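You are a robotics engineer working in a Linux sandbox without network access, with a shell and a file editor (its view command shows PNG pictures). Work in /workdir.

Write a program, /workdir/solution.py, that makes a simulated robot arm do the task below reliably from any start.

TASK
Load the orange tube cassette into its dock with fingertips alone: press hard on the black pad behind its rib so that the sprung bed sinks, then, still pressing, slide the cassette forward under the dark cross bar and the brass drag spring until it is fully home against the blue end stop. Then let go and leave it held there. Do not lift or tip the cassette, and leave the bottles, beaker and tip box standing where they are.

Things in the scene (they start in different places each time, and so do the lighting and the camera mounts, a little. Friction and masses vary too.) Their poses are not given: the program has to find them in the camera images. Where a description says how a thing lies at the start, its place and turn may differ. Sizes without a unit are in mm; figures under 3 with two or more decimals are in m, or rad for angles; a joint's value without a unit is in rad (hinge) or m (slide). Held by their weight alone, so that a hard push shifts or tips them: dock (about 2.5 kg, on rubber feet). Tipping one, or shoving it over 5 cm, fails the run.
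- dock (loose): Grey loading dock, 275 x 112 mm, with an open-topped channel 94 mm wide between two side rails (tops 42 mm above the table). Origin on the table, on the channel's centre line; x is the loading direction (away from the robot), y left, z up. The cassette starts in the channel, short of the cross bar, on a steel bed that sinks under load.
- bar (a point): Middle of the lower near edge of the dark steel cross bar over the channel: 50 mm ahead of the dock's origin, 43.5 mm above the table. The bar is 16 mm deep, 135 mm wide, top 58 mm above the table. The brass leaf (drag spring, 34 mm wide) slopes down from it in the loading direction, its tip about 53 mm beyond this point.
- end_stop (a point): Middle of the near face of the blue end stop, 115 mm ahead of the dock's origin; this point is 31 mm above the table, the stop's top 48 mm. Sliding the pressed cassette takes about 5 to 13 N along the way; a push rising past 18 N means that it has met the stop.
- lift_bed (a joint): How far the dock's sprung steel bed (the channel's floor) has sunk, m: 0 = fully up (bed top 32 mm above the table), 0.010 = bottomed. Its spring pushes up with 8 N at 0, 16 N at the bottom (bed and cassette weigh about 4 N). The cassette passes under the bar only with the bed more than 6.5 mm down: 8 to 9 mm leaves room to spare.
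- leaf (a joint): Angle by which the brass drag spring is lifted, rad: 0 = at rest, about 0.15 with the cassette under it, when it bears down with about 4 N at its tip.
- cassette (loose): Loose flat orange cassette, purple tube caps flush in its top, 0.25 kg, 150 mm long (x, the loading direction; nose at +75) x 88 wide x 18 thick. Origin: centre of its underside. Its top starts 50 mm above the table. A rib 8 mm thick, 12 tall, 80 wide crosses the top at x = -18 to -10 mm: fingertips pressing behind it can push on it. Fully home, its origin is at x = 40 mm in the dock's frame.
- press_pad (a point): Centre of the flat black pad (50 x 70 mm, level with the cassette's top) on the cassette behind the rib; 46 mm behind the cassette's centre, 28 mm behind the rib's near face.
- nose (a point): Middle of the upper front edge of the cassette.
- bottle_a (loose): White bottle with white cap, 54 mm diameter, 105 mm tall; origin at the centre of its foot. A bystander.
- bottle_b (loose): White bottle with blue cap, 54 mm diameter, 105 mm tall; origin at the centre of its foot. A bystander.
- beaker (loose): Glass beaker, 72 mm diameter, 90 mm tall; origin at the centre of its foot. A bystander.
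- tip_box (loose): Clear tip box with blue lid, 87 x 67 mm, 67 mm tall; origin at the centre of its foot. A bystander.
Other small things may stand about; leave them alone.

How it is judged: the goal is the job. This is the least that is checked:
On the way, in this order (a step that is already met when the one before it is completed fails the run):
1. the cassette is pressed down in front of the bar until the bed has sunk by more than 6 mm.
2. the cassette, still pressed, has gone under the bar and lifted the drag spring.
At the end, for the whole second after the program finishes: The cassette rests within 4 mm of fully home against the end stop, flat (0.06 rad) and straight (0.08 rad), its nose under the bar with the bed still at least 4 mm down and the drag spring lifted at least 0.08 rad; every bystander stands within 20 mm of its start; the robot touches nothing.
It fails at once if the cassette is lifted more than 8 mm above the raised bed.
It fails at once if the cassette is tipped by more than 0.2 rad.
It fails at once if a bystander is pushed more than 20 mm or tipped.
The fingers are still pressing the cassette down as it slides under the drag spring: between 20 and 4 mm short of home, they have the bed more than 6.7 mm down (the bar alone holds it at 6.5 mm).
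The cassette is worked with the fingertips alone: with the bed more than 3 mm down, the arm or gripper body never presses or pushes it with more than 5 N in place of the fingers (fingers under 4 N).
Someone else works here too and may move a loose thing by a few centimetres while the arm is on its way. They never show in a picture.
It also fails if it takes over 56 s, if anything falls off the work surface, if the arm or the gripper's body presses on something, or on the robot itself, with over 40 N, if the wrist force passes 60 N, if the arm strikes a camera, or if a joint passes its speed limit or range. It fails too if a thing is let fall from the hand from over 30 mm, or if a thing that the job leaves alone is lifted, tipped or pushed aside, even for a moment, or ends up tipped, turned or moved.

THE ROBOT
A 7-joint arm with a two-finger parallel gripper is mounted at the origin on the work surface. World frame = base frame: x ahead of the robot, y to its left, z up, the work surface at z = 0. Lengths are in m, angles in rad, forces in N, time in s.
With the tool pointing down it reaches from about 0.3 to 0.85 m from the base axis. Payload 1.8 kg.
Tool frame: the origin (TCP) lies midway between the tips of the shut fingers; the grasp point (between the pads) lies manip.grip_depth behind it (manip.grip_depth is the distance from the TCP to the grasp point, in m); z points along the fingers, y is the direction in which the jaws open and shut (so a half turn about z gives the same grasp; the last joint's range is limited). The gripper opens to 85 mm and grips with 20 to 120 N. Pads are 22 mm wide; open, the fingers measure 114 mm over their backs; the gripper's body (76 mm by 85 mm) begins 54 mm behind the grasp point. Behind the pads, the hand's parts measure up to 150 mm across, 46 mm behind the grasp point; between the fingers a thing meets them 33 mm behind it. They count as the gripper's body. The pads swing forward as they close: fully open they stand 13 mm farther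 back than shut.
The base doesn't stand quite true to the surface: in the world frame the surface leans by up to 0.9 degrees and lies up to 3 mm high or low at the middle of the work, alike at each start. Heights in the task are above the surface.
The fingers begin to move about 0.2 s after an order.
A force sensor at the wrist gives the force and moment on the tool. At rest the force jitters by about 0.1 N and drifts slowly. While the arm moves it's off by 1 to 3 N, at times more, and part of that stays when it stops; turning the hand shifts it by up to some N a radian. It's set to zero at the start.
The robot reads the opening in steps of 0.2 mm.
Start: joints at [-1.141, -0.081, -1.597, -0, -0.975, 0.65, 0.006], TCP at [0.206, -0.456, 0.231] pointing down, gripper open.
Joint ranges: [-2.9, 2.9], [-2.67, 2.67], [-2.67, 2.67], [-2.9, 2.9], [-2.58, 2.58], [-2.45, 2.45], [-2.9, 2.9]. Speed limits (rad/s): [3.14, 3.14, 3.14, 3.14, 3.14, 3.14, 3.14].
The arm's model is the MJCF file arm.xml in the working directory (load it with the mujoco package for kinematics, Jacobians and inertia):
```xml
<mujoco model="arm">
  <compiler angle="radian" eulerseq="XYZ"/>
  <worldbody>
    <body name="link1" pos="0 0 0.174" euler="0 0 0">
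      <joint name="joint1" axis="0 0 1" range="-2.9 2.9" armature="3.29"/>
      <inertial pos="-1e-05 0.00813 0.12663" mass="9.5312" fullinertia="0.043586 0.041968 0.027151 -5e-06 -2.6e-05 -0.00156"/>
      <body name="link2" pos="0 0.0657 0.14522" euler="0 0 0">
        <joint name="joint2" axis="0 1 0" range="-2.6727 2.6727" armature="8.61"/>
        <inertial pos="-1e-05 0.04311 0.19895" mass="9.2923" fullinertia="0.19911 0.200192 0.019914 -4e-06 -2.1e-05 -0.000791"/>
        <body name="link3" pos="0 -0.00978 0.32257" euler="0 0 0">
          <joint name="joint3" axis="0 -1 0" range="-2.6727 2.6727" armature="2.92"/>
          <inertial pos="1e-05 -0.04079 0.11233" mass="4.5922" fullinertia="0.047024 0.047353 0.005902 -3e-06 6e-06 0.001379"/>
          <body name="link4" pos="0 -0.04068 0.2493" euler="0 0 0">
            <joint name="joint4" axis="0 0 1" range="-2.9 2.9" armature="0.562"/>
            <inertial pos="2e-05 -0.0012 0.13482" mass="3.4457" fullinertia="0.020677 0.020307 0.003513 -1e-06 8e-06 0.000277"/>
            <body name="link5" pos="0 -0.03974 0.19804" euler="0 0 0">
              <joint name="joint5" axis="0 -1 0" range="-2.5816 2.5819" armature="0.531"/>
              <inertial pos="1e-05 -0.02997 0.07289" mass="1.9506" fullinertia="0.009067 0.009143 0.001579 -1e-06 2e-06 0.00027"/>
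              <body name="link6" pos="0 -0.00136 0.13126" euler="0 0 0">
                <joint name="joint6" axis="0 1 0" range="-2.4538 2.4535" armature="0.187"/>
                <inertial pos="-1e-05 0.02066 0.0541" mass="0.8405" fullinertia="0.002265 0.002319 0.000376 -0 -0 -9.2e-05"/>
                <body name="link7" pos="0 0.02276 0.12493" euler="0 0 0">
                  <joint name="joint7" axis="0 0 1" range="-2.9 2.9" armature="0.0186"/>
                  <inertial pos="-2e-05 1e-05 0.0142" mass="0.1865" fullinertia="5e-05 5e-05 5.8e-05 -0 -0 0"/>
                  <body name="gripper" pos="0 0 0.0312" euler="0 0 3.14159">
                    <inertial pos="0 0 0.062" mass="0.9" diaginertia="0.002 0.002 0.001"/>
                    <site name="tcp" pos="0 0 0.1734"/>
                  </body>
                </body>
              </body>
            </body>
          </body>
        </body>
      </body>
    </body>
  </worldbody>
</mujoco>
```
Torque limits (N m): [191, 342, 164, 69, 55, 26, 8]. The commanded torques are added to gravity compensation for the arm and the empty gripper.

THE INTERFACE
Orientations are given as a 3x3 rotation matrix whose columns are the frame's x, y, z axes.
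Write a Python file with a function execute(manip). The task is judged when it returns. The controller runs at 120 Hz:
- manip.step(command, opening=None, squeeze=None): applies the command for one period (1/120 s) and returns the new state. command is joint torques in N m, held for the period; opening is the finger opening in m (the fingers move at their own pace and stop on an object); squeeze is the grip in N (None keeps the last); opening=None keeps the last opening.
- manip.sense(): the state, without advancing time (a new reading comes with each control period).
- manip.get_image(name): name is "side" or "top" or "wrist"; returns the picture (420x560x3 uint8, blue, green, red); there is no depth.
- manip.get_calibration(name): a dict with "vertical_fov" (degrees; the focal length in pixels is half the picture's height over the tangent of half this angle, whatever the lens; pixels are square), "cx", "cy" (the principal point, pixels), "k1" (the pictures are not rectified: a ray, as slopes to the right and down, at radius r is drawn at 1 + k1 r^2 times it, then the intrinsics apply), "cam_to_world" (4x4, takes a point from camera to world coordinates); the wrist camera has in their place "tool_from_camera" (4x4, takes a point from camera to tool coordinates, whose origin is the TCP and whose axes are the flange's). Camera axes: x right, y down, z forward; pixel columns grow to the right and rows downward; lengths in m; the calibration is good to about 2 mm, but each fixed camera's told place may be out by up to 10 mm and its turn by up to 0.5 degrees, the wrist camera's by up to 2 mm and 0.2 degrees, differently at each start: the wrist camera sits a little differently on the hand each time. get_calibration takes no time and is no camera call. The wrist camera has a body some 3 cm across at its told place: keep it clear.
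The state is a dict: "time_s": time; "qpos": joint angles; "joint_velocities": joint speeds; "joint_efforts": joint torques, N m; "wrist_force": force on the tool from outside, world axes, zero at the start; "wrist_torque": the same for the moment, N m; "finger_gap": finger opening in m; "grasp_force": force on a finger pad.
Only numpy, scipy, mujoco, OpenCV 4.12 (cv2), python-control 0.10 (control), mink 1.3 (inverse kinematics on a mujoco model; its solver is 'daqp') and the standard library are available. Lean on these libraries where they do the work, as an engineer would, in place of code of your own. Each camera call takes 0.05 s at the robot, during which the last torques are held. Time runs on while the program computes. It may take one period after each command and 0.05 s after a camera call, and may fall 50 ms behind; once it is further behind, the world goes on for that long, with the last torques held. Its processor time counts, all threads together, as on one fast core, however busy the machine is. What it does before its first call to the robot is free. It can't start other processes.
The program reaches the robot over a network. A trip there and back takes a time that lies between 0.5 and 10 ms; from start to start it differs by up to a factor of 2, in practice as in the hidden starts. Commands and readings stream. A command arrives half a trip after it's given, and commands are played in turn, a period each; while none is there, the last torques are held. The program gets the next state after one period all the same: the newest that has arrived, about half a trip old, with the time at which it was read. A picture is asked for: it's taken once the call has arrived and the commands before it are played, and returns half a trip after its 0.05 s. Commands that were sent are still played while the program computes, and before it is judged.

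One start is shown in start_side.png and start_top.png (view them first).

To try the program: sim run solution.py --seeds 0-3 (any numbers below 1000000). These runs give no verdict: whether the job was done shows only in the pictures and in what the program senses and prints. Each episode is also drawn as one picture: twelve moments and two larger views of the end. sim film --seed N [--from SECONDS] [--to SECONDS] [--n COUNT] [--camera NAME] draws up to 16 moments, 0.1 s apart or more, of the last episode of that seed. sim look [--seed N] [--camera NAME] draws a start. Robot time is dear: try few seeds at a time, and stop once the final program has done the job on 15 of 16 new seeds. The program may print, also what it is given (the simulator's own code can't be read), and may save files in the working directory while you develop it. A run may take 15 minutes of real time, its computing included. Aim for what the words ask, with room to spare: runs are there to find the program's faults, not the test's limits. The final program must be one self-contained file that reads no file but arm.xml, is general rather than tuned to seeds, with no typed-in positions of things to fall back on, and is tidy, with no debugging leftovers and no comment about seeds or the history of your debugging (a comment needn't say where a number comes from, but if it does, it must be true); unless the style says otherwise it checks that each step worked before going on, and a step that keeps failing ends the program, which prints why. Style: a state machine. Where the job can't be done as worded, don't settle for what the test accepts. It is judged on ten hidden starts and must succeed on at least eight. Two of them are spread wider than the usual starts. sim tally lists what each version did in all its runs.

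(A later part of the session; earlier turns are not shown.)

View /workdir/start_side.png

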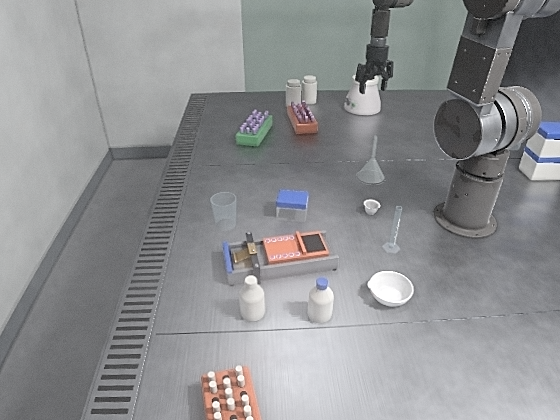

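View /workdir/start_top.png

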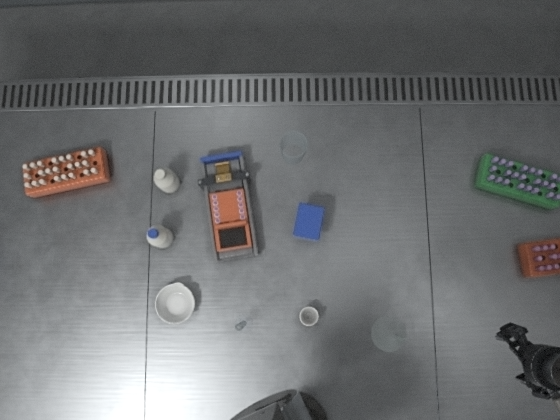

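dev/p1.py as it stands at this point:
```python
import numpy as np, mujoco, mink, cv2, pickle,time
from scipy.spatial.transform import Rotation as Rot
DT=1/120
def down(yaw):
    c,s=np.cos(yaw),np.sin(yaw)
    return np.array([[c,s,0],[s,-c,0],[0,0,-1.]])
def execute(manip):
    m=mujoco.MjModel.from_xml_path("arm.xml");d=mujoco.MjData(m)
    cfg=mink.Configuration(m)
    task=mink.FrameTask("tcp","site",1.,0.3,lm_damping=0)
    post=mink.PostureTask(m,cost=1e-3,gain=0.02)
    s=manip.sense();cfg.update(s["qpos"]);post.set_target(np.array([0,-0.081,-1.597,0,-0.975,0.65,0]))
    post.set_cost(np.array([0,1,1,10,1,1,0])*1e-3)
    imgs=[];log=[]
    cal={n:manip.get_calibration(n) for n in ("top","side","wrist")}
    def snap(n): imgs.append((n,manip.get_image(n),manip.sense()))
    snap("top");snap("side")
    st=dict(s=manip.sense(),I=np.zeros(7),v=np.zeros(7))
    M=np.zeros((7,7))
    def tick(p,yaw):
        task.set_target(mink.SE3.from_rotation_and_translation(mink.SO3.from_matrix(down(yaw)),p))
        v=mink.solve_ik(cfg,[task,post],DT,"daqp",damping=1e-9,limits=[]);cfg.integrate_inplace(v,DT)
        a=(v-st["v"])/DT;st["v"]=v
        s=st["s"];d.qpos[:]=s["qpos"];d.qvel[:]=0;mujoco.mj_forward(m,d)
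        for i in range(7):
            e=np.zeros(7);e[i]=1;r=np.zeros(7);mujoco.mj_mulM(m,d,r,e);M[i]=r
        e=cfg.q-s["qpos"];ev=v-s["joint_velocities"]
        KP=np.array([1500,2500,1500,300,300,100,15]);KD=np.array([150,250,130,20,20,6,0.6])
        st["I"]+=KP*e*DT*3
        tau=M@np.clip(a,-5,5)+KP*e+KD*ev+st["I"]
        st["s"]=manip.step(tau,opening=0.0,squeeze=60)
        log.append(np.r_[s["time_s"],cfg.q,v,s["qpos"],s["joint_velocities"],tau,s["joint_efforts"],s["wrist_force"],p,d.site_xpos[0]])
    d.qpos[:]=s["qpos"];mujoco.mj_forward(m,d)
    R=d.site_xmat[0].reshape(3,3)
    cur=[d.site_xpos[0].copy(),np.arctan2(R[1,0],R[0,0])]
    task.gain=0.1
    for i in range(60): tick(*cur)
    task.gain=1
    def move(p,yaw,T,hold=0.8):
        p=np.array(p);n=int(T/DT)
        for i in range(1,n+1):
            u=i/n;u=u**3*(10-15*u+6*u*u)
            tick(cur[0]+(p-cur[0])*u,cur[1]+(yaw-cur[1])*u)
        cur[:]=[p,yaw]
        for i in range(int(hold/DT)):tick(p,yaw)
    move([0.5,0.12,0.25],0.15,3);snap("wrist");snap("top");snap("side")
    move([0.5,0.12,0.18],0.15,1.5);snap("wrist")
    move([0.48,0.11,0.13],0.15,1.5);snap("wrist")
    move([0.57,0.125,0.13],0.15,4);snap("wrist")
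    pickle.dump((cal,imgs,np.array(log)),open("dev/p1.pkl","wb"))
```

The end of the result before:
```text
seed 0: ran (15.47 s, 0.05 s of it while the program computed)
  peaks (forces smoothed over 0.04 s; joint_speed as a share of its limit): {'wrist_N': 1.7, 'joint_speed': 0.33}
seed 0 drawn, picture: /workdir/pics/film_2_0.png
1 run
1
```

```bash
cd /workdir; cat > dev/pl.py <<'E'
import pickle,numpy as np,cv2,matplotlib.pyplot as plt,sys
cal,imgs,L=pickle.load(open("dev/p1.pkl","rb"))
t=L[:,0];qr,vr,q,v,tau,eff=[L[:,1+7*i:8+7*i] for i in range(6)];F=L[:,43:46];p=L[:,46:49];x=L[:,49:52]
f,a=plt.subplots(5,2,figsize=(18,14));a=a.ravel()
a[0].plot(t,(x-p)*1e3);a[0].set_title("cart err");a[1].plot(t,F);a[2].plot(t,qr-q);a[2].legend(range(1,8));a[3].plot(t,tau);a[4].plot(t,v);
for k,j in enumerate((0,1,2,4,5)):
    a[5+k].plot(t,np.gradient(q[:,j],t));a[5+k].plot(t,v[:,j]);a[5+k].plot(t,vr[:,j]);a[5+k].set_xlim(4,16);a[5+k].set_ylim(-.2,.2)
plt.tight_layout();plt.savefig("m.png")
W=[cv2.resize(i,None,fx=1.5,fy=1.5) for n,i,s in imgs if n=="wrist"]
cv2.imwrite("w.png",np.vstack([np.hstack(W[:2]),np.hstack(W[2:])]))
E
python dev/pl.py
```

View /workdir/m.png

View /workdir/w.png

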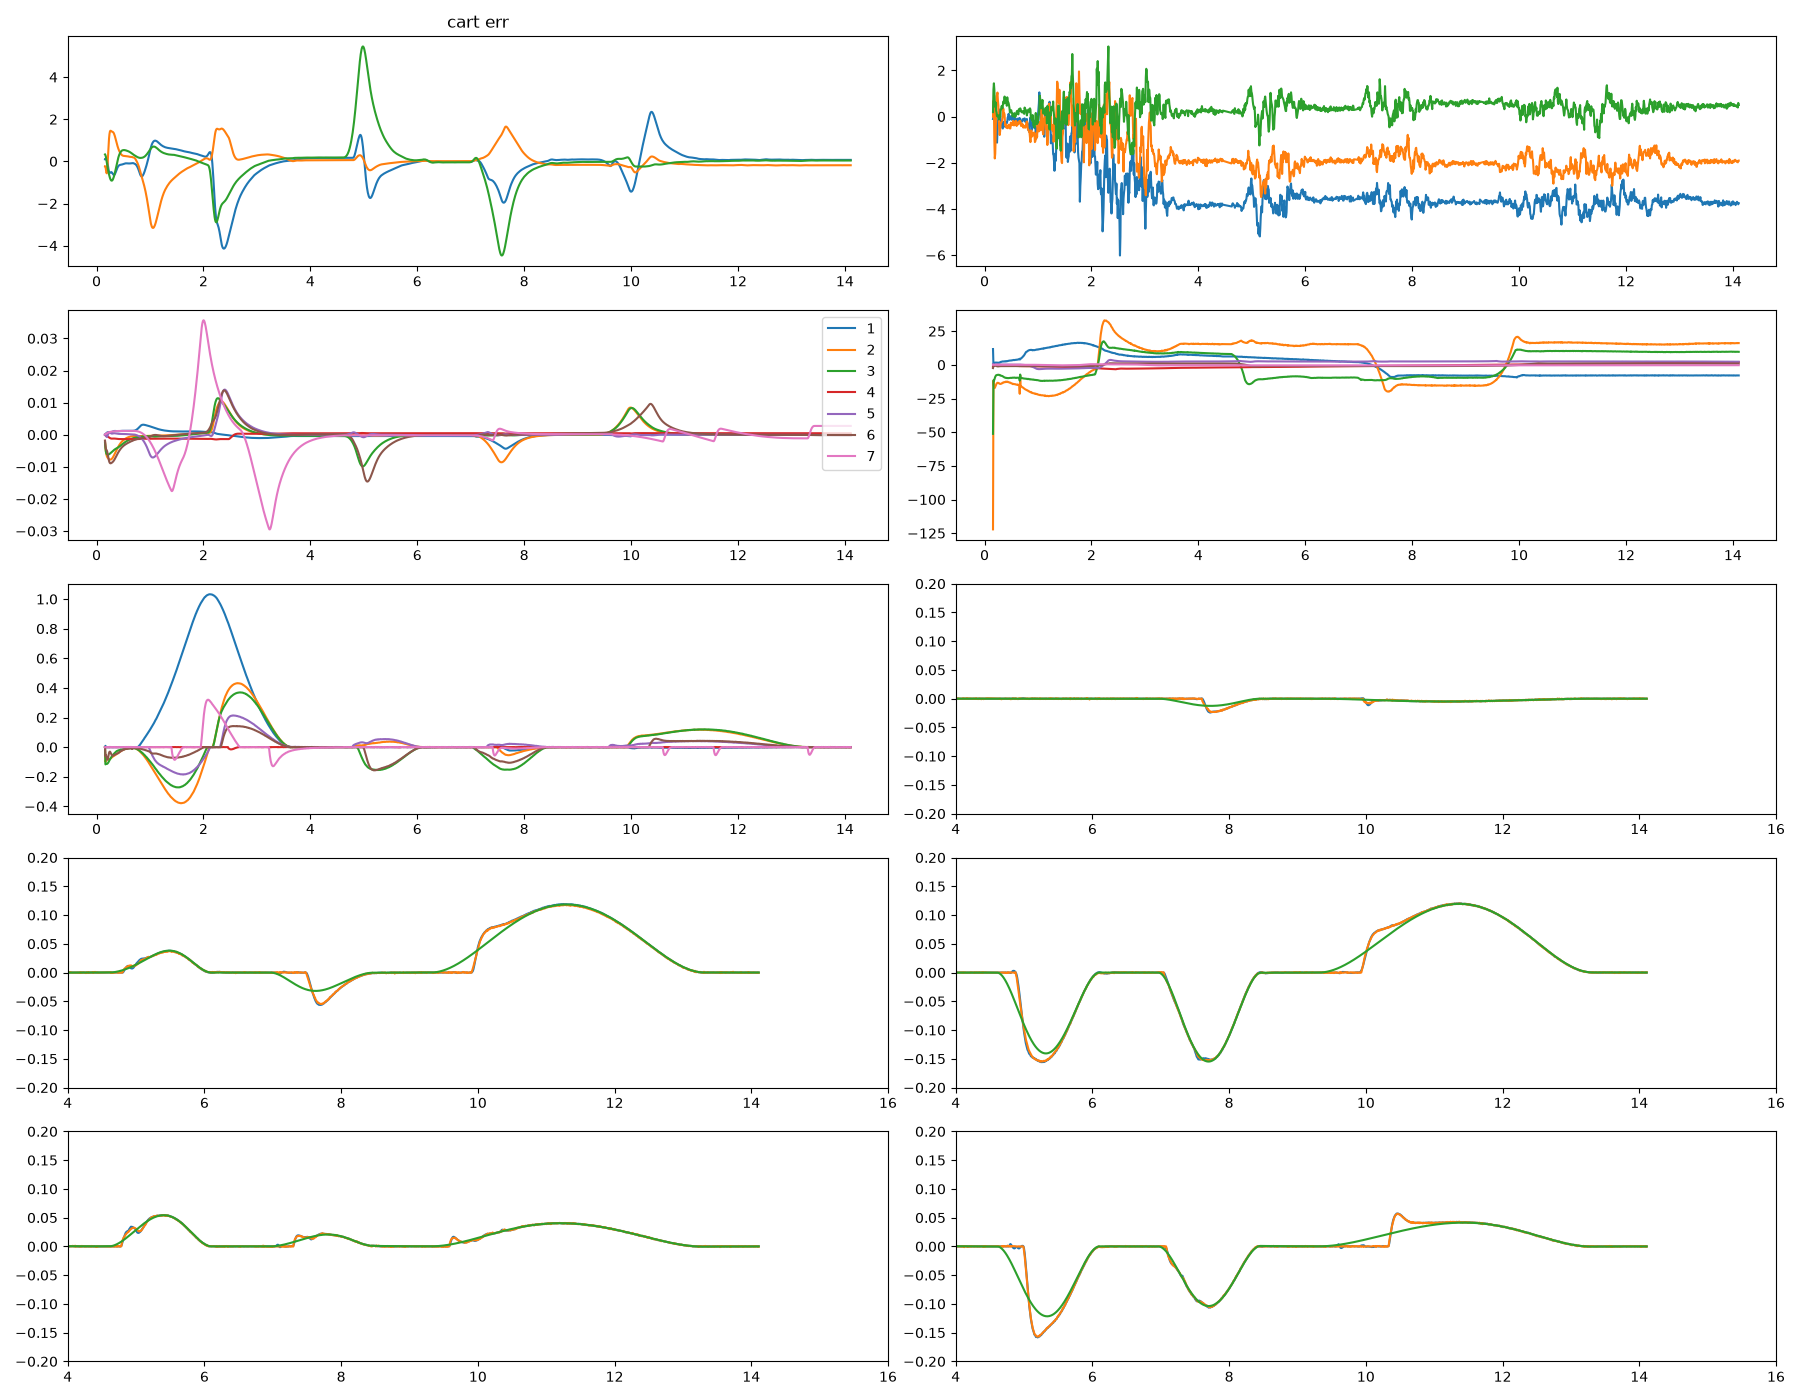

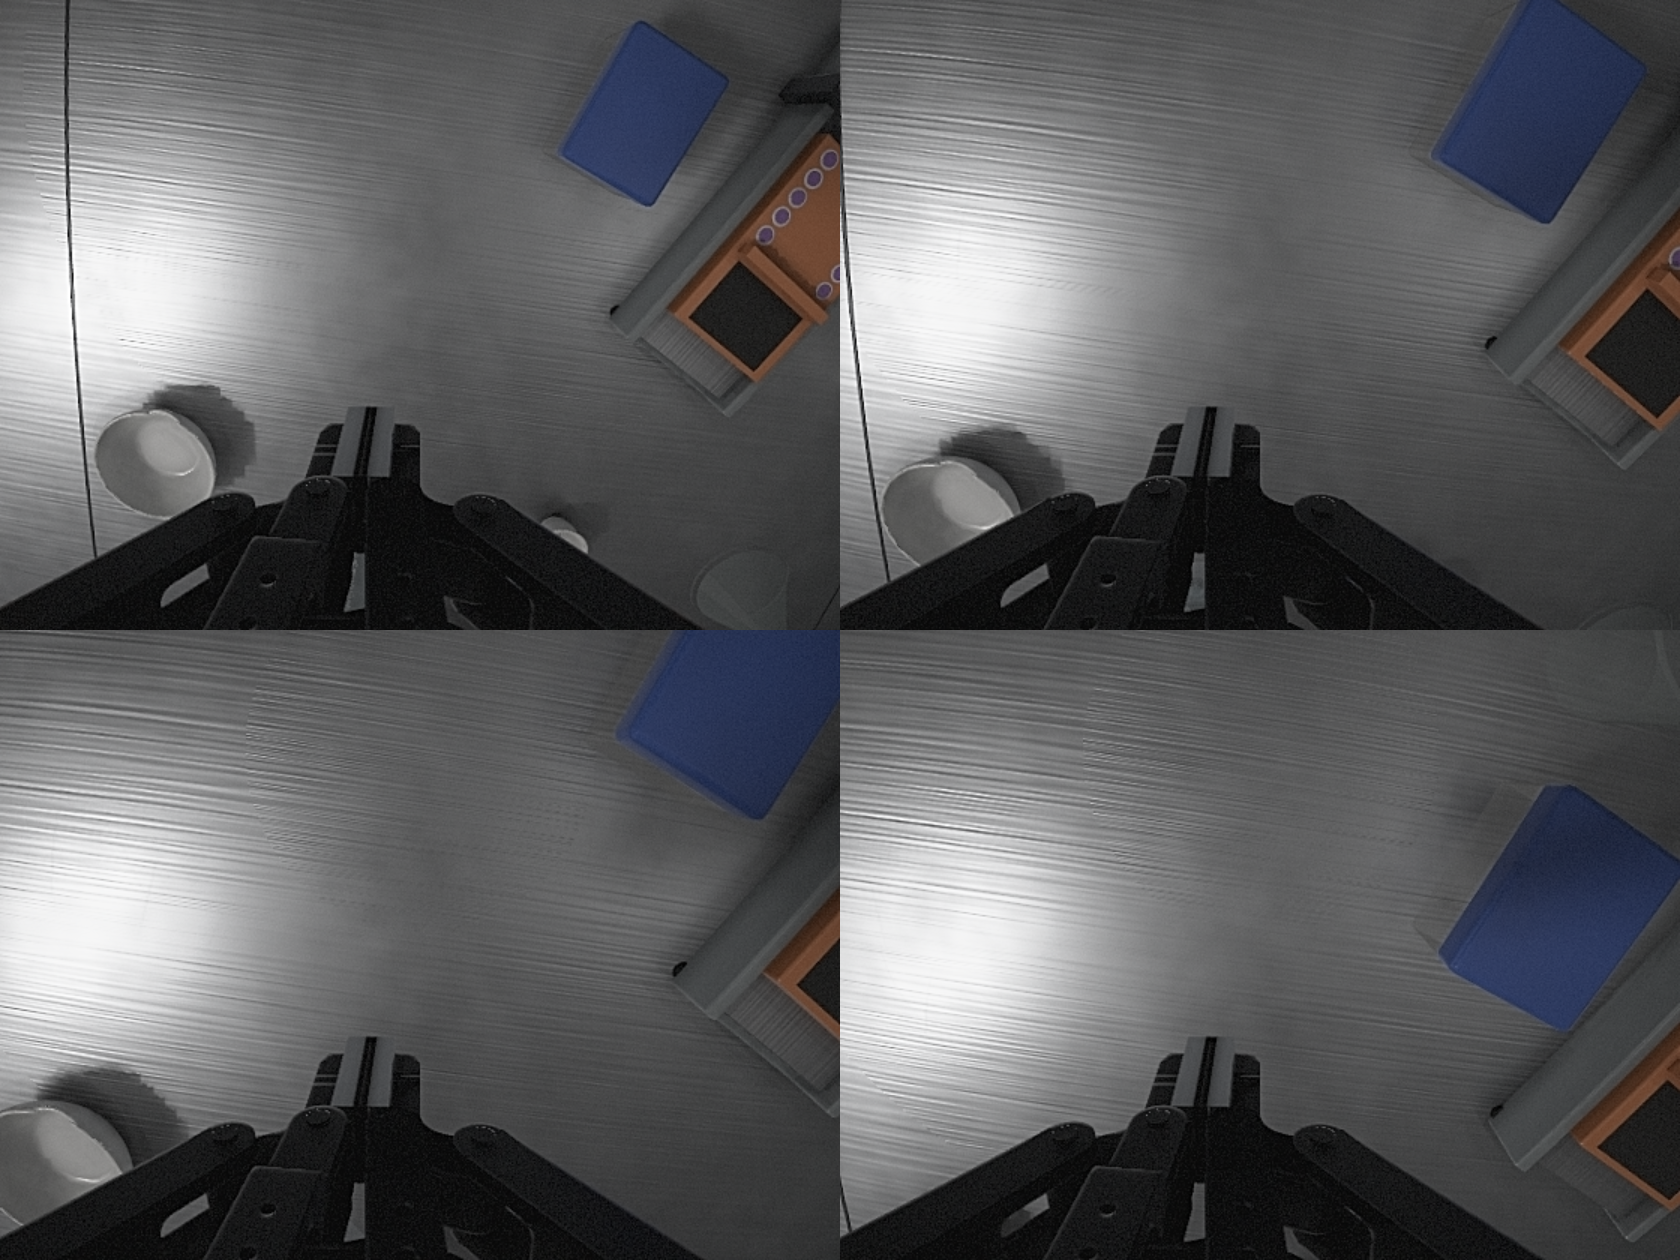

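```bash
cd /workdir; cat > dev/pl2.py <<'E'
import pickle,numpy as np,cv2,matplotlib.pyplot as plt,sys,mujoco
cal,imgs,L=pickle.load(open("dev/p1.pkl","rb"))
t=L[:,0];qr,vr,q,v,tau,eff=[L[:,1+7*i:8+7*i] for i in range(6)]
m=mujoco.MjModel.from_xml_path("arm.xml");d=mujoco.MjData(m)
from scipy.signal import savgol_filter as sg
from scipy.integrate import cumulative_trapezoid as ct
acc=sg(v,11,2,deriv=1,delta=1/120,axis=0);ID=[];G=[]
for i in range(len(t)):
    d.qpos[:]=q[i];d.qvel[:]=0;d.qacc[:]=0;mujoco.mj_inverse(m,d);g=d.qfrc_inverse.copy();d.qvel[:]=v[i];d.qacc[:]=acc[i];mujoco.mj_inverse(m,d);ID.append(d.qfrc_inverse-g);G.append(g)
ID=np.array(ID);G=np.array(G)
f,a=plt.subplots(3,4,figsize=(18,12));a=a.ravel()
for j in range(7):a[j].scatter(v[70:,j],(tau-ID)[70:,j],s=3,c=t[70:]);a[j].grid()
a[7].plot(t,q-q[0]-ct(v,t,axis=0,initial=0));a[7].legend(range(1,8))
a[8].plot(t,G);a[9].plot(t,eff-G);a[10].plot(t[1:],np.diff(t));a[11].plot(t,eff-G-tau)
plt.tight_layout();plt.savefig("m.png")
print([s['qpos'] for n,i,s in imgs[:2]],[s['finger_gap'] for n,i,s in imgs])
E
python dev/pl2.py
```

View /workdir/m.png

```text
[array([-1.14074167e+00, -7.60617954e-02, -1.60932739e+00,  1.33860266e-03,
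       -9.77022180e-01,  6.50238265e-01,  6.20218534e-03]), array([-1.14076543e+00, -7.57520228e-02, -1.60983134e+00,  1.40520774e-03,
       -9.77201457e-01,  6.50351426e-01,  6.20180073e-03])] [0.08543999999999999, 0.08543999999999999, 0.0, 0.0, 0.0, 0.0, 0.0, 0.0]
```

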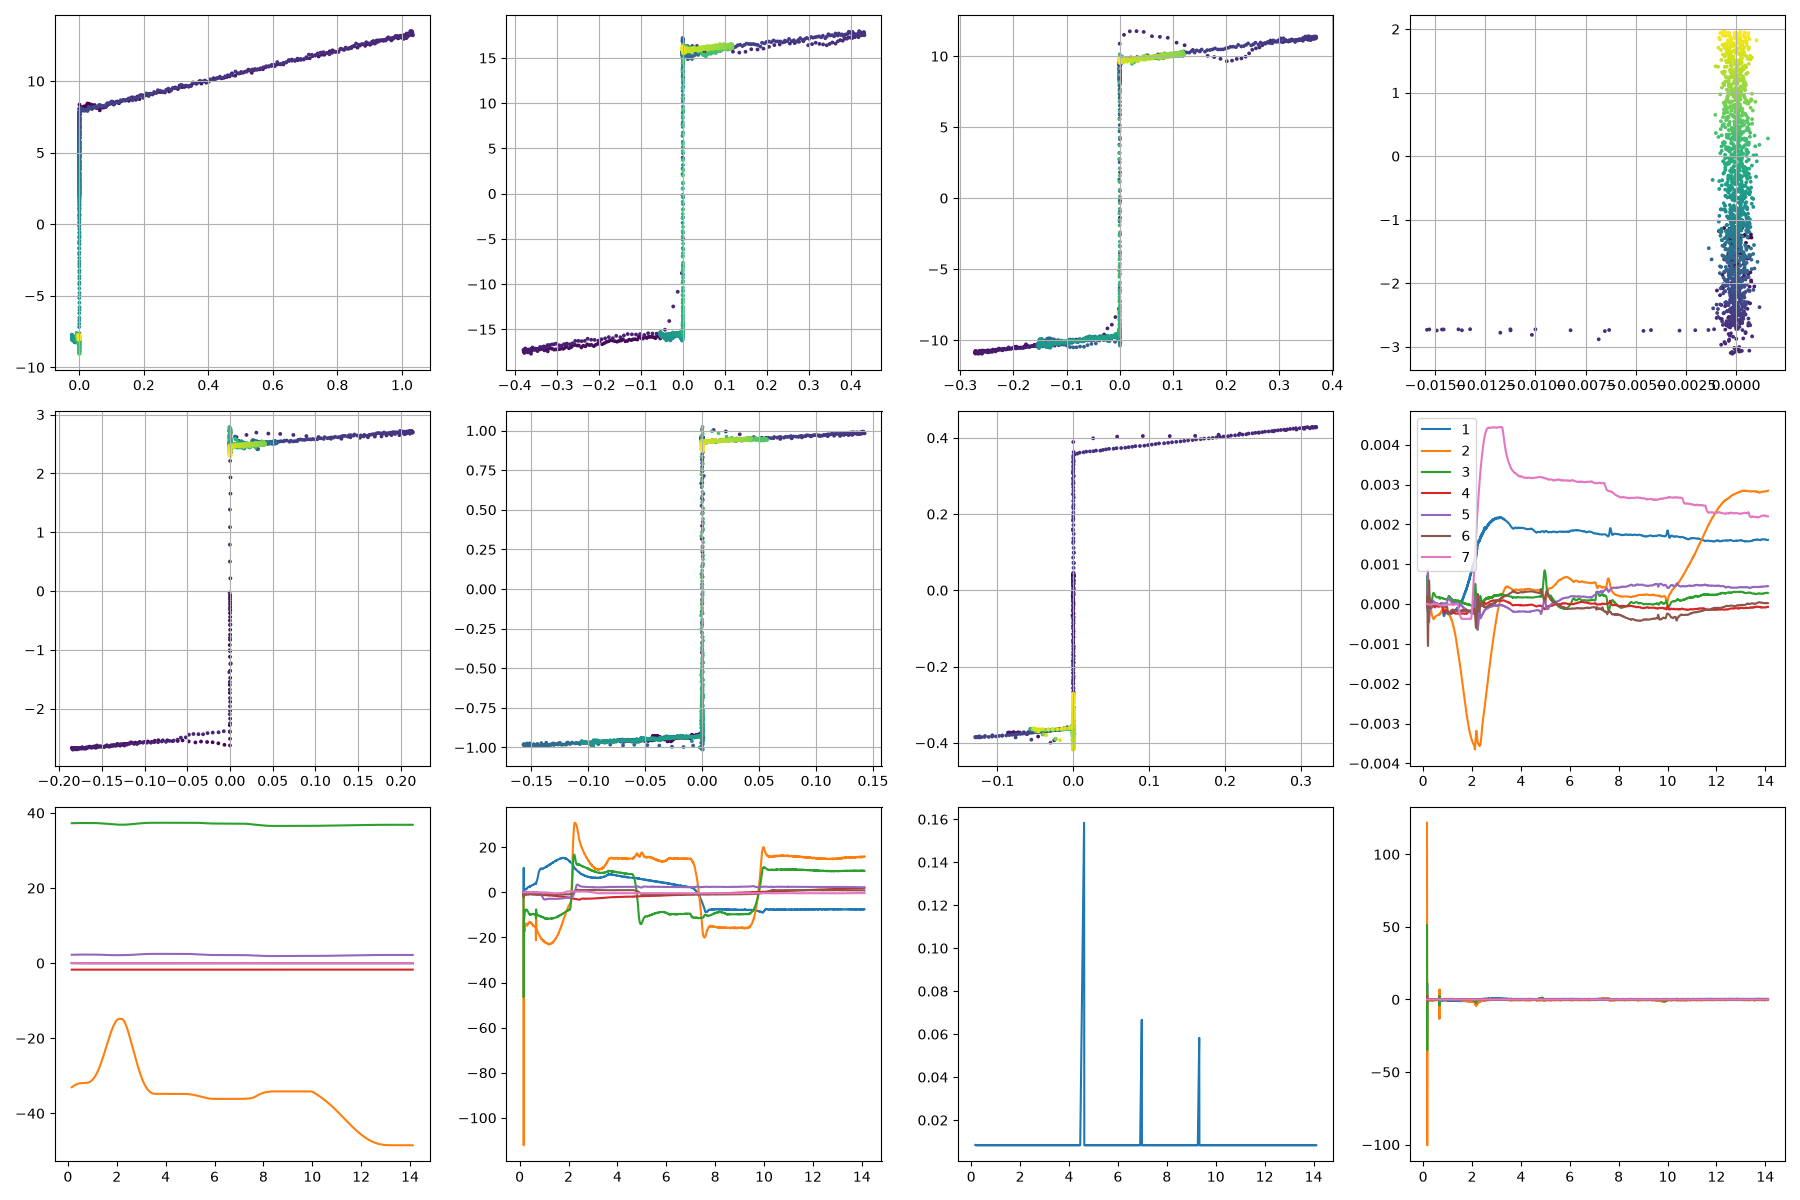

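```bash
cd /workdir; cat > dev/base.py <<'E'
import cv2
import mink
import mujoco
import numpy as np
from scipy.optimize import least_squares

cv2.setNumThreads(1)
DT = 1 / 120
UP = np.array([0.0, 0.0, 1.0])

def rot_z(yaw):
    c, s = np.cos(yaw), np.sin(yaw)
    return np.array([[c, -s, 0], [s, c, 0], [0, 0, 1.0]])

class Arm:
    KP = np.array([3000, 5000, 3000, 600, 600, 200, 30.0])
    KD = np.array([200, 330, 170, 25, 25, 8, 0.8])
    KI = 4.0 * KP
    DRY = np.array([7.9, 15.4, 9.6, 2.7, 2.45, 0.93, 0.36])
    VISCOUS = np.array([5.3, 5.5, 4.7, 1.2, 1.2, 0.4, 0.22])

    def __init__(self, manip):
        self.manip = manip
        self.model = mujoco.MjModel.from_xml_path("arm.xml")
        self.data = mujoco.MjData(self.model)
        self.plan = mink.Configuration(self.model)
        self.reach = mink.FrameTask("tcp", "site", 1.0, 0.3)
        self.posture = mink.PostureTask(self.model, np.array([0, 1, 1, 10, 1, 1, 0]) * 1e-3, gain=0.02)
        self.limits = [mink.ConfigurationLimit(self.model, min_distance_from_limits=0.1),
                       mink.VelocityLimit(self.model, {f"joint{i}": 2.0 for i in range(1, 8)})]
        self.read(manip.sense())
        self.plan.update(self.state["qpos"])
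        self.posture.set_target(self.state["qpos"])
        self.goal = self.tcp.copy()
        self.turn = mink.SO3.from_matrix(self.axes)
        self.speed = np.zeros(7); self.integral = np.zeros(7)
        self.log=[]

    def read(self, state):
        self.state = state
        self.data.qpos[:] = state["qpos"]
        mujoco.mj_forward(self.model, self.data)
        self.tcp = self.data.site_xpos[0].copy()
        self.axes = self.data.site_xmat[0].reshape(3, 3).copy()

    def step(self):
        self.reach.set_target(mink.SE3.from_rotation_and_translation(self.turn, self.goal))
        error = self.plan.q - self.state["qpos"]
        speed = mink.solve_ik(self.plan, [self.reach, self.posture], DT, "daqp", damping=1e-9, limits=self.limits)
        self.plan.integrate_inplace(speed, DT)
        inertial = np.zeros(7)
        mujoco.mj_mulM(self.model, self.data, inertial, np.clip((speed - self.speed) / DT, -4, 4))
        self.speed = speed
        self.integral = np.clip(self.integral + self.KI * error * DT, -2*self.DRY, 2*self.DRY)
        friction = 0.9 * self.DRY * np.tanh((speed + 4*error) / 0.004) + self.VISCOUS * speed
        torque = inertial + friction + self.KP * error + self.KD * (speed - self.state["joint_velocities"]) + self.integral
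        s=self.state
        self.log.append(np.r_[s["time_s"],error+s["qpos"],speed,s["qpos"],s["joint_velocities"],torque,s["joint_efforts"],s["wrist_force"],self.goal,self.tcp])
        self.read(self.manip.step(torque, opening=0.0, squeeze=60))

    def move(self, goal, yaw, seconds):
        start, turn = self.goal.copy(), self.turn
        swing = (turn.inverse() @ mink.SO3.from_matrix(rot_z(yaw) @ np.diag([1.0, -1, -1]))).log()
        for u in np.linspace(0, 1, round(seconds / DT) + 1)[1:]:
            u = u**3 * (10 - 15 * u + 6 * u * u)
            self.goal = start + u * (goal - start)
            self.turn = turn @ mink.SO3.exp(u * swing)
            self.step()
    def hold(self, seconds):
        for _ in range(round(seconds/DT)): self.step()

class View:
    def __init__(self, image, cal, tool=None):
        self.image = image
        self.pose = cal["cam_to_world"] if tool is None else tool @ cal["tool_from_camera"]
        self.focal = image.shape[0] / 2 / np.tan(np.radians(cal["vertical_fov"]) / 2)
        self.centre = np.array([cal["cx"], cal["cy"]]); self.k1 = cal["k1"]
    def project(self, points):
        local = (points - self.pose[:3, 3]) @ self.pose[:3, :3]
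        ray = local[..., :2] / local[..., 2:]
        r2 = np.minimum((ray**2).sum(-1, keepdims=True), 1.5)
        return self.centre + self.focal * ray * (1 + self.k1 * r2)
    def sample(self, points):
        return cv2.remap(self.image, self.project(points).astype(np.float32), None, cv2.INTER_LINEAR)

def coarse(view):
    res=0.0025
    xs,ys=np.arange(0.25,0.95,res),np.arange(-0.55,0.55,res)
    grid=np.stack(np.broadcast_arrays(xs[:,None],ys[None],0.05),-1)
    im=view.sample(grid)
    h,s,v=cv2.split(cv2.cvtColor(im,cv2.COLOR_BGR2HSV))
    orange=(((h<14)|(h>172))&(s>90)&(v>40)).astype(np.uint8)
    orange=cv2.morphologyEx(orange,cv2.MORPH_CLOSE,np.ones((3,3)))
    best=None
    for c in cv2.findContours(orange,cv2.RETR_EXTERNAL,cv2.CHAIN_APPROX_SIMPLE)[0]:
        (cy,cx),(w,l),a=cv2.minAreaRect(c[:,0,:])
        if w*l<500: continue
        box=cv2.boxPoints(((cy,cx),(w,l),a))[:,::-1]
        e=max((box[1]-box[0],box[2]-box[1]),key=np.linalg.norm); e=e*np.sign(e[0])
        err=abs(max(w,l)*res-0.15)+abs(min(w,l)*res-0.088)
        r=(err,np.array([xs[0]+cx*res,ys[0]+cy*res,0]),np.arctan2(e[1],e[0]))
        print(r)
        if best is None or err<best[0]:best=r
    return best[1:]
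E
cat dev/base.py > dev/p2.py; cat >> dev/p2.py <<'E'
import pickle
def execute(manip):
    arm=Arm(manip);imgs=[]
    cal={n:manip.get_calibration(n) for n in ("top","side","wrist")}
    def snap(n):
        im=manip.get_image(n);arm.read(manip.sense());T=np.eye(4);T[:3,:3]=arm.axes;T[:3,3]=arm.tcp
        imgs.append((n,im,T));return im
    c,yaw=coarse(View(snap("top"),cal["top"]));snap("side")
    R=rot_z(yaw)
    arm.move(c+R@[0.0,0,0.23],yaw,3);arm.hold(.3);snap("wrist");snap("top");snap("side")
    arm.move(c+R@[0.0,0,0.16],yaw,1.2);arm.hold(.3);snap("wrist")
    arm.move(c+R@[-0.046,0,0.10],yaw,1.2);arm.hold(.3);snap("wrist")
    arm.move(c+R@[-0.046,0,0.075],yaw,1.2);arm.hold(.3);snap("wrist")
    arm.move(c+R@[0.04,0,0.075],yaw,3);arm.hold(.3)
    pickle.dump((cal,imgs,np.array(arm.log),c,yaw),open(f"dev/p2_{c[0]*1e3:.0f}_{c[1]*1e3:.0f}.pkl","wb"))
E
python - <<'E'
import sys,pickle;sys.path.insert(0,'dev')
from base import *
cal,imgs,L=pickle.load(open("dev/p1.pkl","rb"))
print(coarse(View(imgs[0][1],cal['top'])))
E
```

```text
(0.050174148559570295, array([0.67577705, 0.51283783, 0.        ]), np.float32(0.16514944))
(0.013617641448974621, array([ 0.55284172, -0.14201557,  0.        ]), np.float32(-0.4899575))
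(array([ 0.55284172, -0.14201557,  0.        ]), np.float32(-0.4899575))
```

```bash
cd /workdir; sed -i 's/0,0.075\]/0,0.085]/; s/0,0.10\]/0,0.11]/' dev/p2.py; sim run dev/p2.py --seeds 1,2,5; cat > dev/pl.py <<'E'
import pickle,numpy as np,cv2,matplotlib.pyplot as plt,sys,glob
fs=sorted(glob.glob("dev/p2_*.pkl"));print(fs)
f,A=plt.subplots(4,len(fs),figsize=(18,12));rows=[]
for k,fn in enumerate(fs):
    cal,imgs,L,c,yaw=pickle.load(open(fn,"rb"));a=A[:,k]
    t=L[:,0];qr,vr,q,v,tau,eff=[L[:,1+7*i:8+7*i] for i in range(6)];F=L[:,43:46];p=L[:,46:49];x=L[:,49:52]
    a[0].plot(t,(x-p)*1e3);a[1].plot(t,F);a[2].plot(t,qr-q);a[2].legend(range(1,8));a[3].plot(t,tau)
    rows.append(np.hstack([i for n,i,s in imgs if n=="wrist"][:3]))
plt.tight_layout();plt.savefig("m.png")
cv2.imwrite("w.png",np.vstack(rows))
E
python dev/pl.py
```

View /workdir/m.png

View /workdir/w.png

```text
seed 1: ran (12.92 s, 0.1 s of it while the program computed)
  peaks (forces smoothed over 0.04 s; joint_speed as a share of its limit): {'wrist_N': 1.65, 'joint_speed': 0.42}
  printed:
    (0.06549999999999999, array([0.65625, 0.515  , 0.     ]), np.float32(0.0))
    (0.0057763500213623, array([0.46251829, 0.2468354 , 0.        ]), np.float32(0.43240812))
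seed 2: ran (13.08 s, 0.26 s of it while the program computed)
  peaks (forces smoothed over 0.04 s; joint_speed as a share of its limit): {'wrist_N': 1.85, 'joint_speed': 0.28}
  printed:
    (0.06959666061401365, array([0.67679913, 0.51768051, 0.        ]), np.float32(0.15264885))
    (0.012029001235961928, array([0.56609537, 0.04090206, 0.        ]), np.float32(-0.41822428))
seed 5: ran (12.94 s, 0.12 s of it while the program computed)
  peaks (forces smoothed over 0.04 s; joint_speed as a share of its limit): {'wrist_N': 1.63, 'joint_speed': 0.3}
  printed:
    (0.05580190849304198, array([0.66785561, 0.51250832, 0.        ]), np.float32(0.18822128))
    (0.00786976051330568, array([0.49429777, 0.06762646, 0.        ]), np.float32(-0.23684889))
seed 1 drawn, picture: /workdir/pics/film_5_1.png
seed 2 drawn, picture: /workdir/pics/film_5_2.png
seed 5 drawn, picture: /workdir/pics/film_5_5.png
3 run
['dev/p2_463_247.pkl', 'dev/p2_494_68.pkl', 'dev/p2_566_41.pkl']
```

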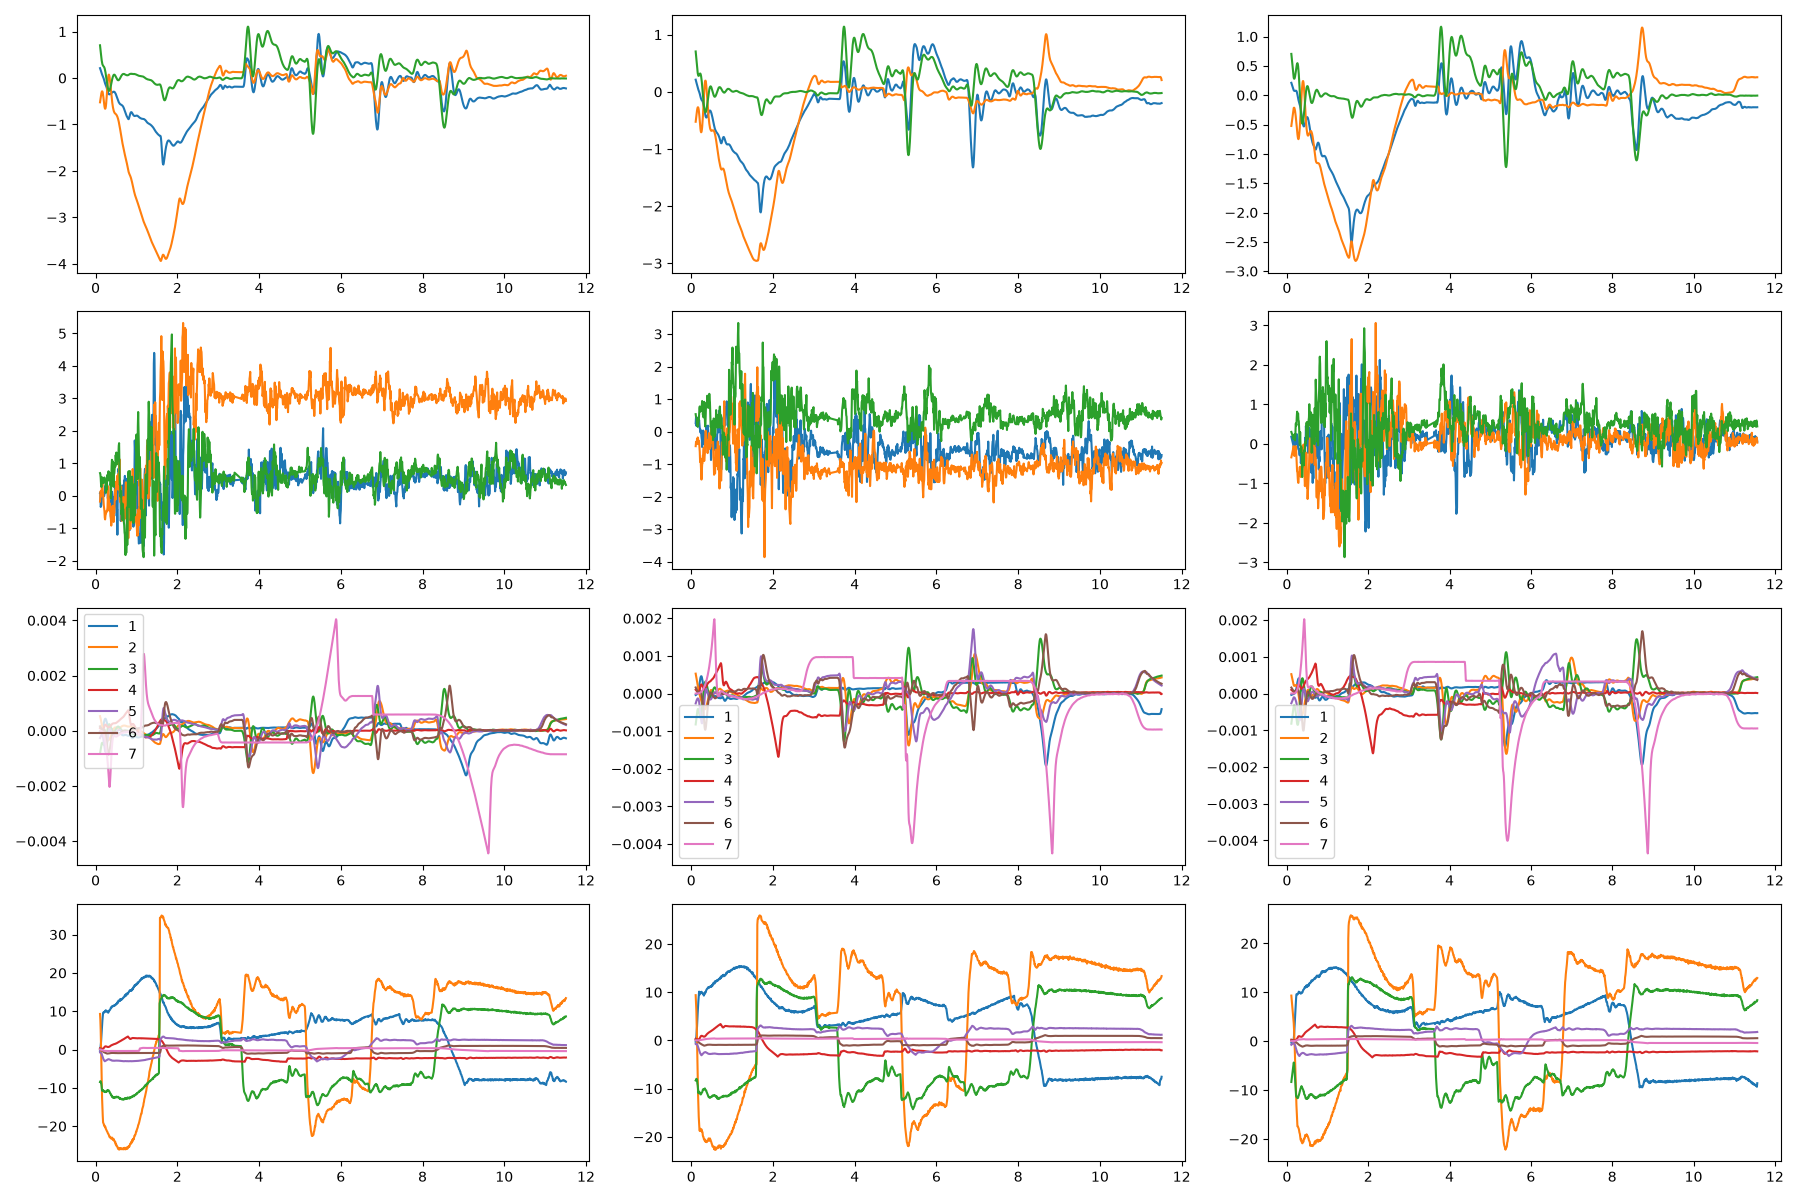

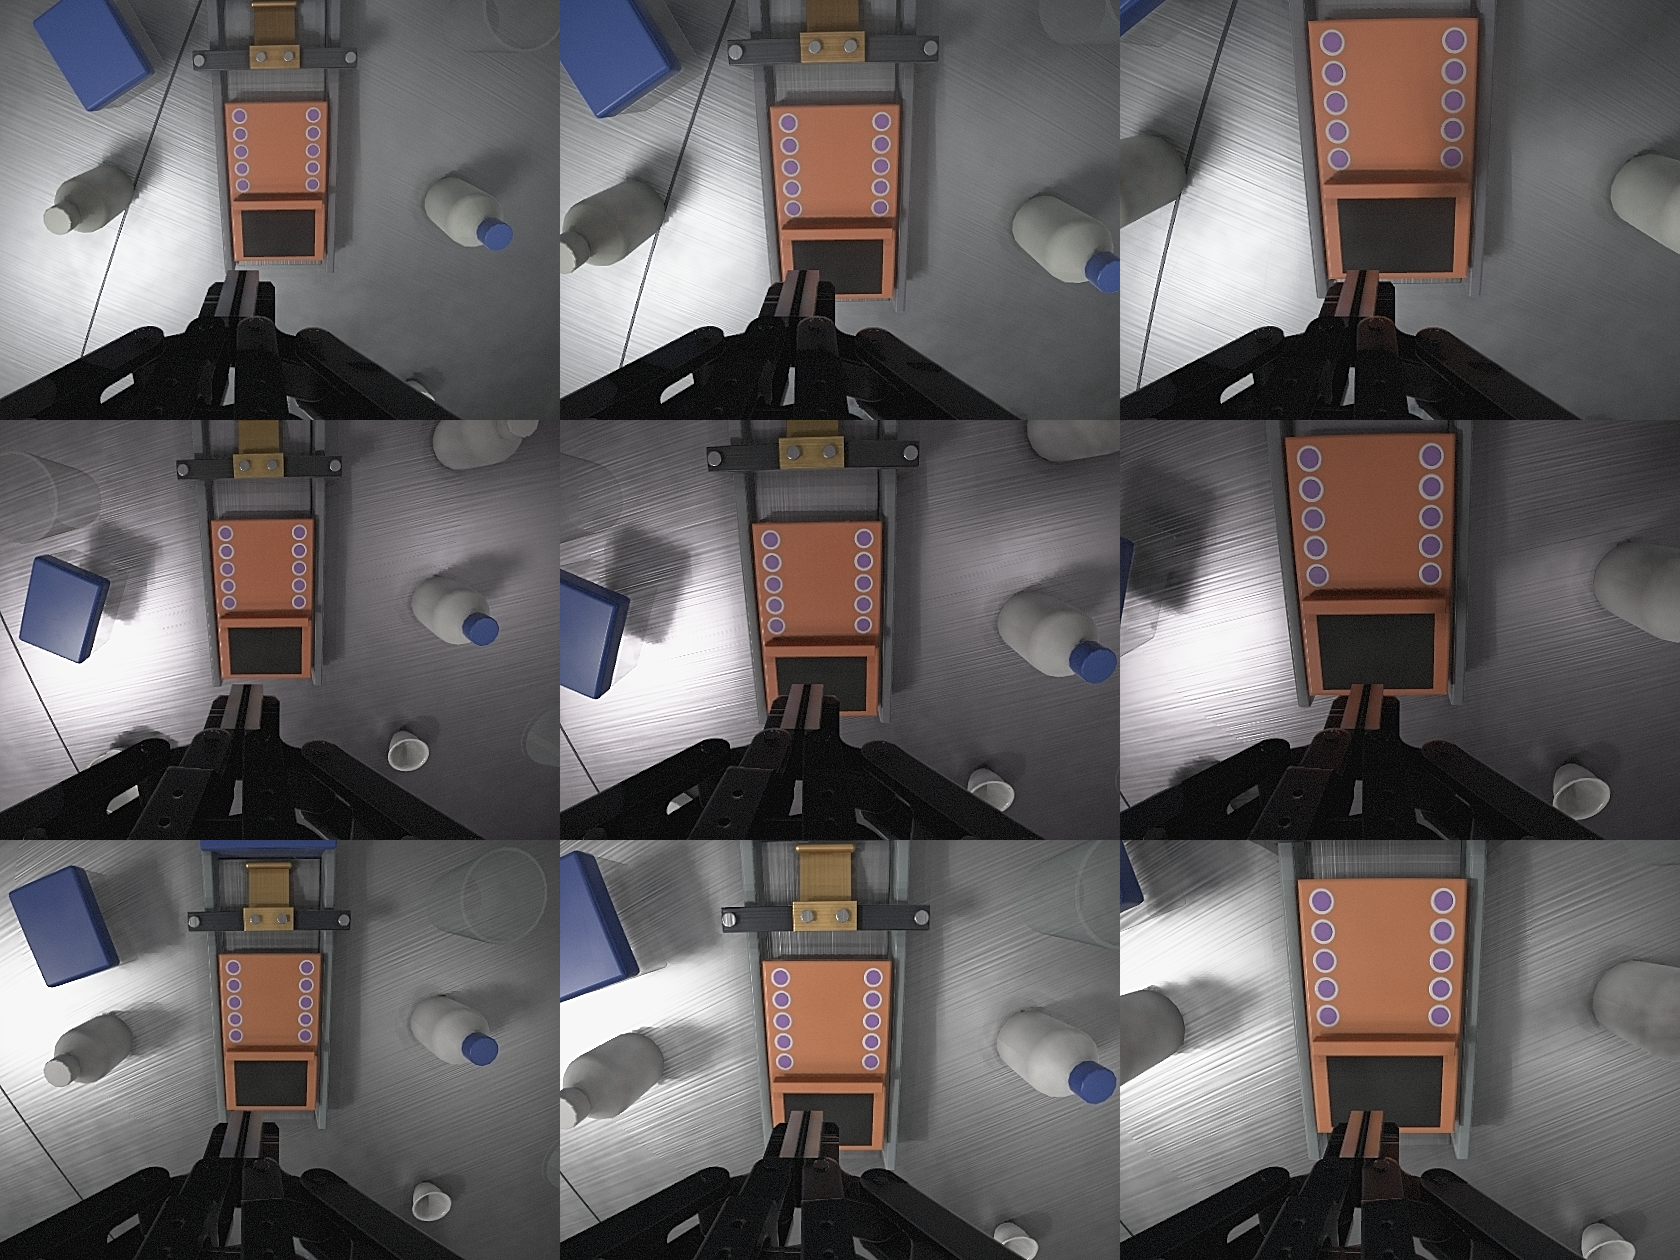

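```bash
cd /workdir; cat > dev/meas.py <<'E'
import sys,pickle,glob;sys.path.insert(0,'dev')
from base import *
np.set_printoptions(precision=1,suppress=True,linewidth=160)
out=[]
for fn in sorted(glob.glob("dev/p2_*.pkl")):
    cal,imgs,L,c,yaw=pickle.load(open(fn,"rb"))
    for n,im,T in [i for i in imgs if i[0]=='wrist'][:3]:
        v=View(im,cal['wrist'],T);res=.00025
        xs,ys=np.arange(-.1,.19,res),np.arange(-.08,.08,res)
        g=np.stack(np.broadcast_arrays(xs[:,None],ys[None],0.05),-1)@rot_z(yaw).T+c
        r=v.sample(g);hsv=cv2.cvtColor(cv2.GaussianBlur(r,(0,0),2),cv2.COLOR_BGR2HSV);h,s,vv=cv2.split(hsv)
        m=((h>122)&(h<158)&(s>55)&(vv>50)).astype(np.uint8)
        n_,lab,st,ce=cv2.connectedComponentsWithStats(m)
        k=[i for i in range(1,n_) if 600<st[i,4]<2500]
        P=np.array([[xs[0]+ce[i,1]*res,ys[0]+ce[i,0]*res] for i in k])*1e3
        o=(((h<14)|(h>172))&(s>90)&(vv>40)).astype(np.uint8)
        cs=max(cv2.findContours(o,0,1)[0],key=cv2.contourArea)
        cen=P.mean(0);Lf=P[P[:,1]>cen[1]];Rt=P[P[:,1]<cen[1]];d=Lf.mean(0)-Rt.mean(0);d/=np.linalg.norm(d);ax=np.array([d[1],-d[0]])
        Q=np.c_[(P-cen)@ax,(P-cen)@d]
        yy,xx=np.nonzero(o);O=np.c_[xs[yy],ys[xx]]*1e3-cen;O=np.c_[O@ax,O@d]
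        mid=O[(abs(O[:,1]+20)<3)];row=O[abs(O[:,0]-7)<2]
        print(len(k),cen,round(np.degrees(np.arctan2(ax[1],ax[0])),2),np.sort(Q[Q[:,1]>0,0]),abs(Q[:,1]).mean().round(2),'ends',mid[:,0].min().round(1),mid[:,0].max().round(1),'sides',row[:,1].min().round(1),row[:,1].max().round(1),np.median(hsv[np.isin(lab,k)],0),np.median(hsv[o>0],0),np.median(st[k,4])*res*res*1e6)
        if len(out)<9:out.append(cv2.resize(r[::-1,::-1],None,fx=.33,fy=.33,interpolation=cv2.INTER_AREA))
cv2.imwrite("w.png",np.hstack(out))
E
python dev/meas.py
```

View /workdir/w.png

```text
8 [ 37.3 -19.9] -12.73 [-14.9   0.   14.9] 30.61 ends -109.7 43.8 sides -37.4 56.8 [142.  69. 129.] [  9. 124. 158.] 41.43750000000001
10 [ 31.6 -12.1] 0.87 [-30.6 -15.3  -0.   15.3  30.6] 31.64 ends -105.9 42.6 sides -44.8 44.8 [141.   70.  136.5] [  9. 125. 162.] 47.3125
10 [ 31.3 -12. ] 0.9 [-30.6 -15.3  -0.   15.3  30.6] 31.58 ends -105.8 41.7 sides -44.4 44.4 [141.  73. 122.] [  9. 127. 148.] 52.4375
10 [33.7  0. ] 0.71 [-30.7 -15.4   0.   15.3  30.7] 31.68 ends -106.2 43.1 sides -44.9 45.7 [140.  73. 115.] [  8. 133. 141.] 47.375
10 [33.8  0.1] 0.68 [-30.6 -15.3   0.   15.3  30.6] 31.59 ends -105.8 42.7 sides -44.4 45.1 [139.  74. 116.] [  8. 133. 140.] 52.9375
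10 [33.3  0.1] 0.71 [-30.5 -15.3  -0.1  15.3  30.6] 31.52 ends -105.6 42.0 sides -43.9 44.1 [139.  78. 100.] [  8. 135. 120.] 57.1875
10 [21.2 -6.1] 0.02 [-30.7 -15.4  -0.   15.4  30.8] 31.82 ends -106.7 43.3 sides -45.4 45.6 [139.  76. 117.] [ 10. 132. 145.] 49.21875
10 [21.2 -6. ] 0.02 [-30.7 -15.4  -0.   15.4  30.7] 31.78 ends -106.3 43.0 sides -44.8 45.2 [138.  78. 148.] [ 10. 132. 178.] 54.5625
10 [21.1 -5.8] 0.04 [-30.7 -15.4  -0.   15.3  30.8] 31.74 ends -106.4 42.2 sides -44.9 44.8 [138.  81. 143.] [ 10. 131. 168.] 59.31250000000001
```

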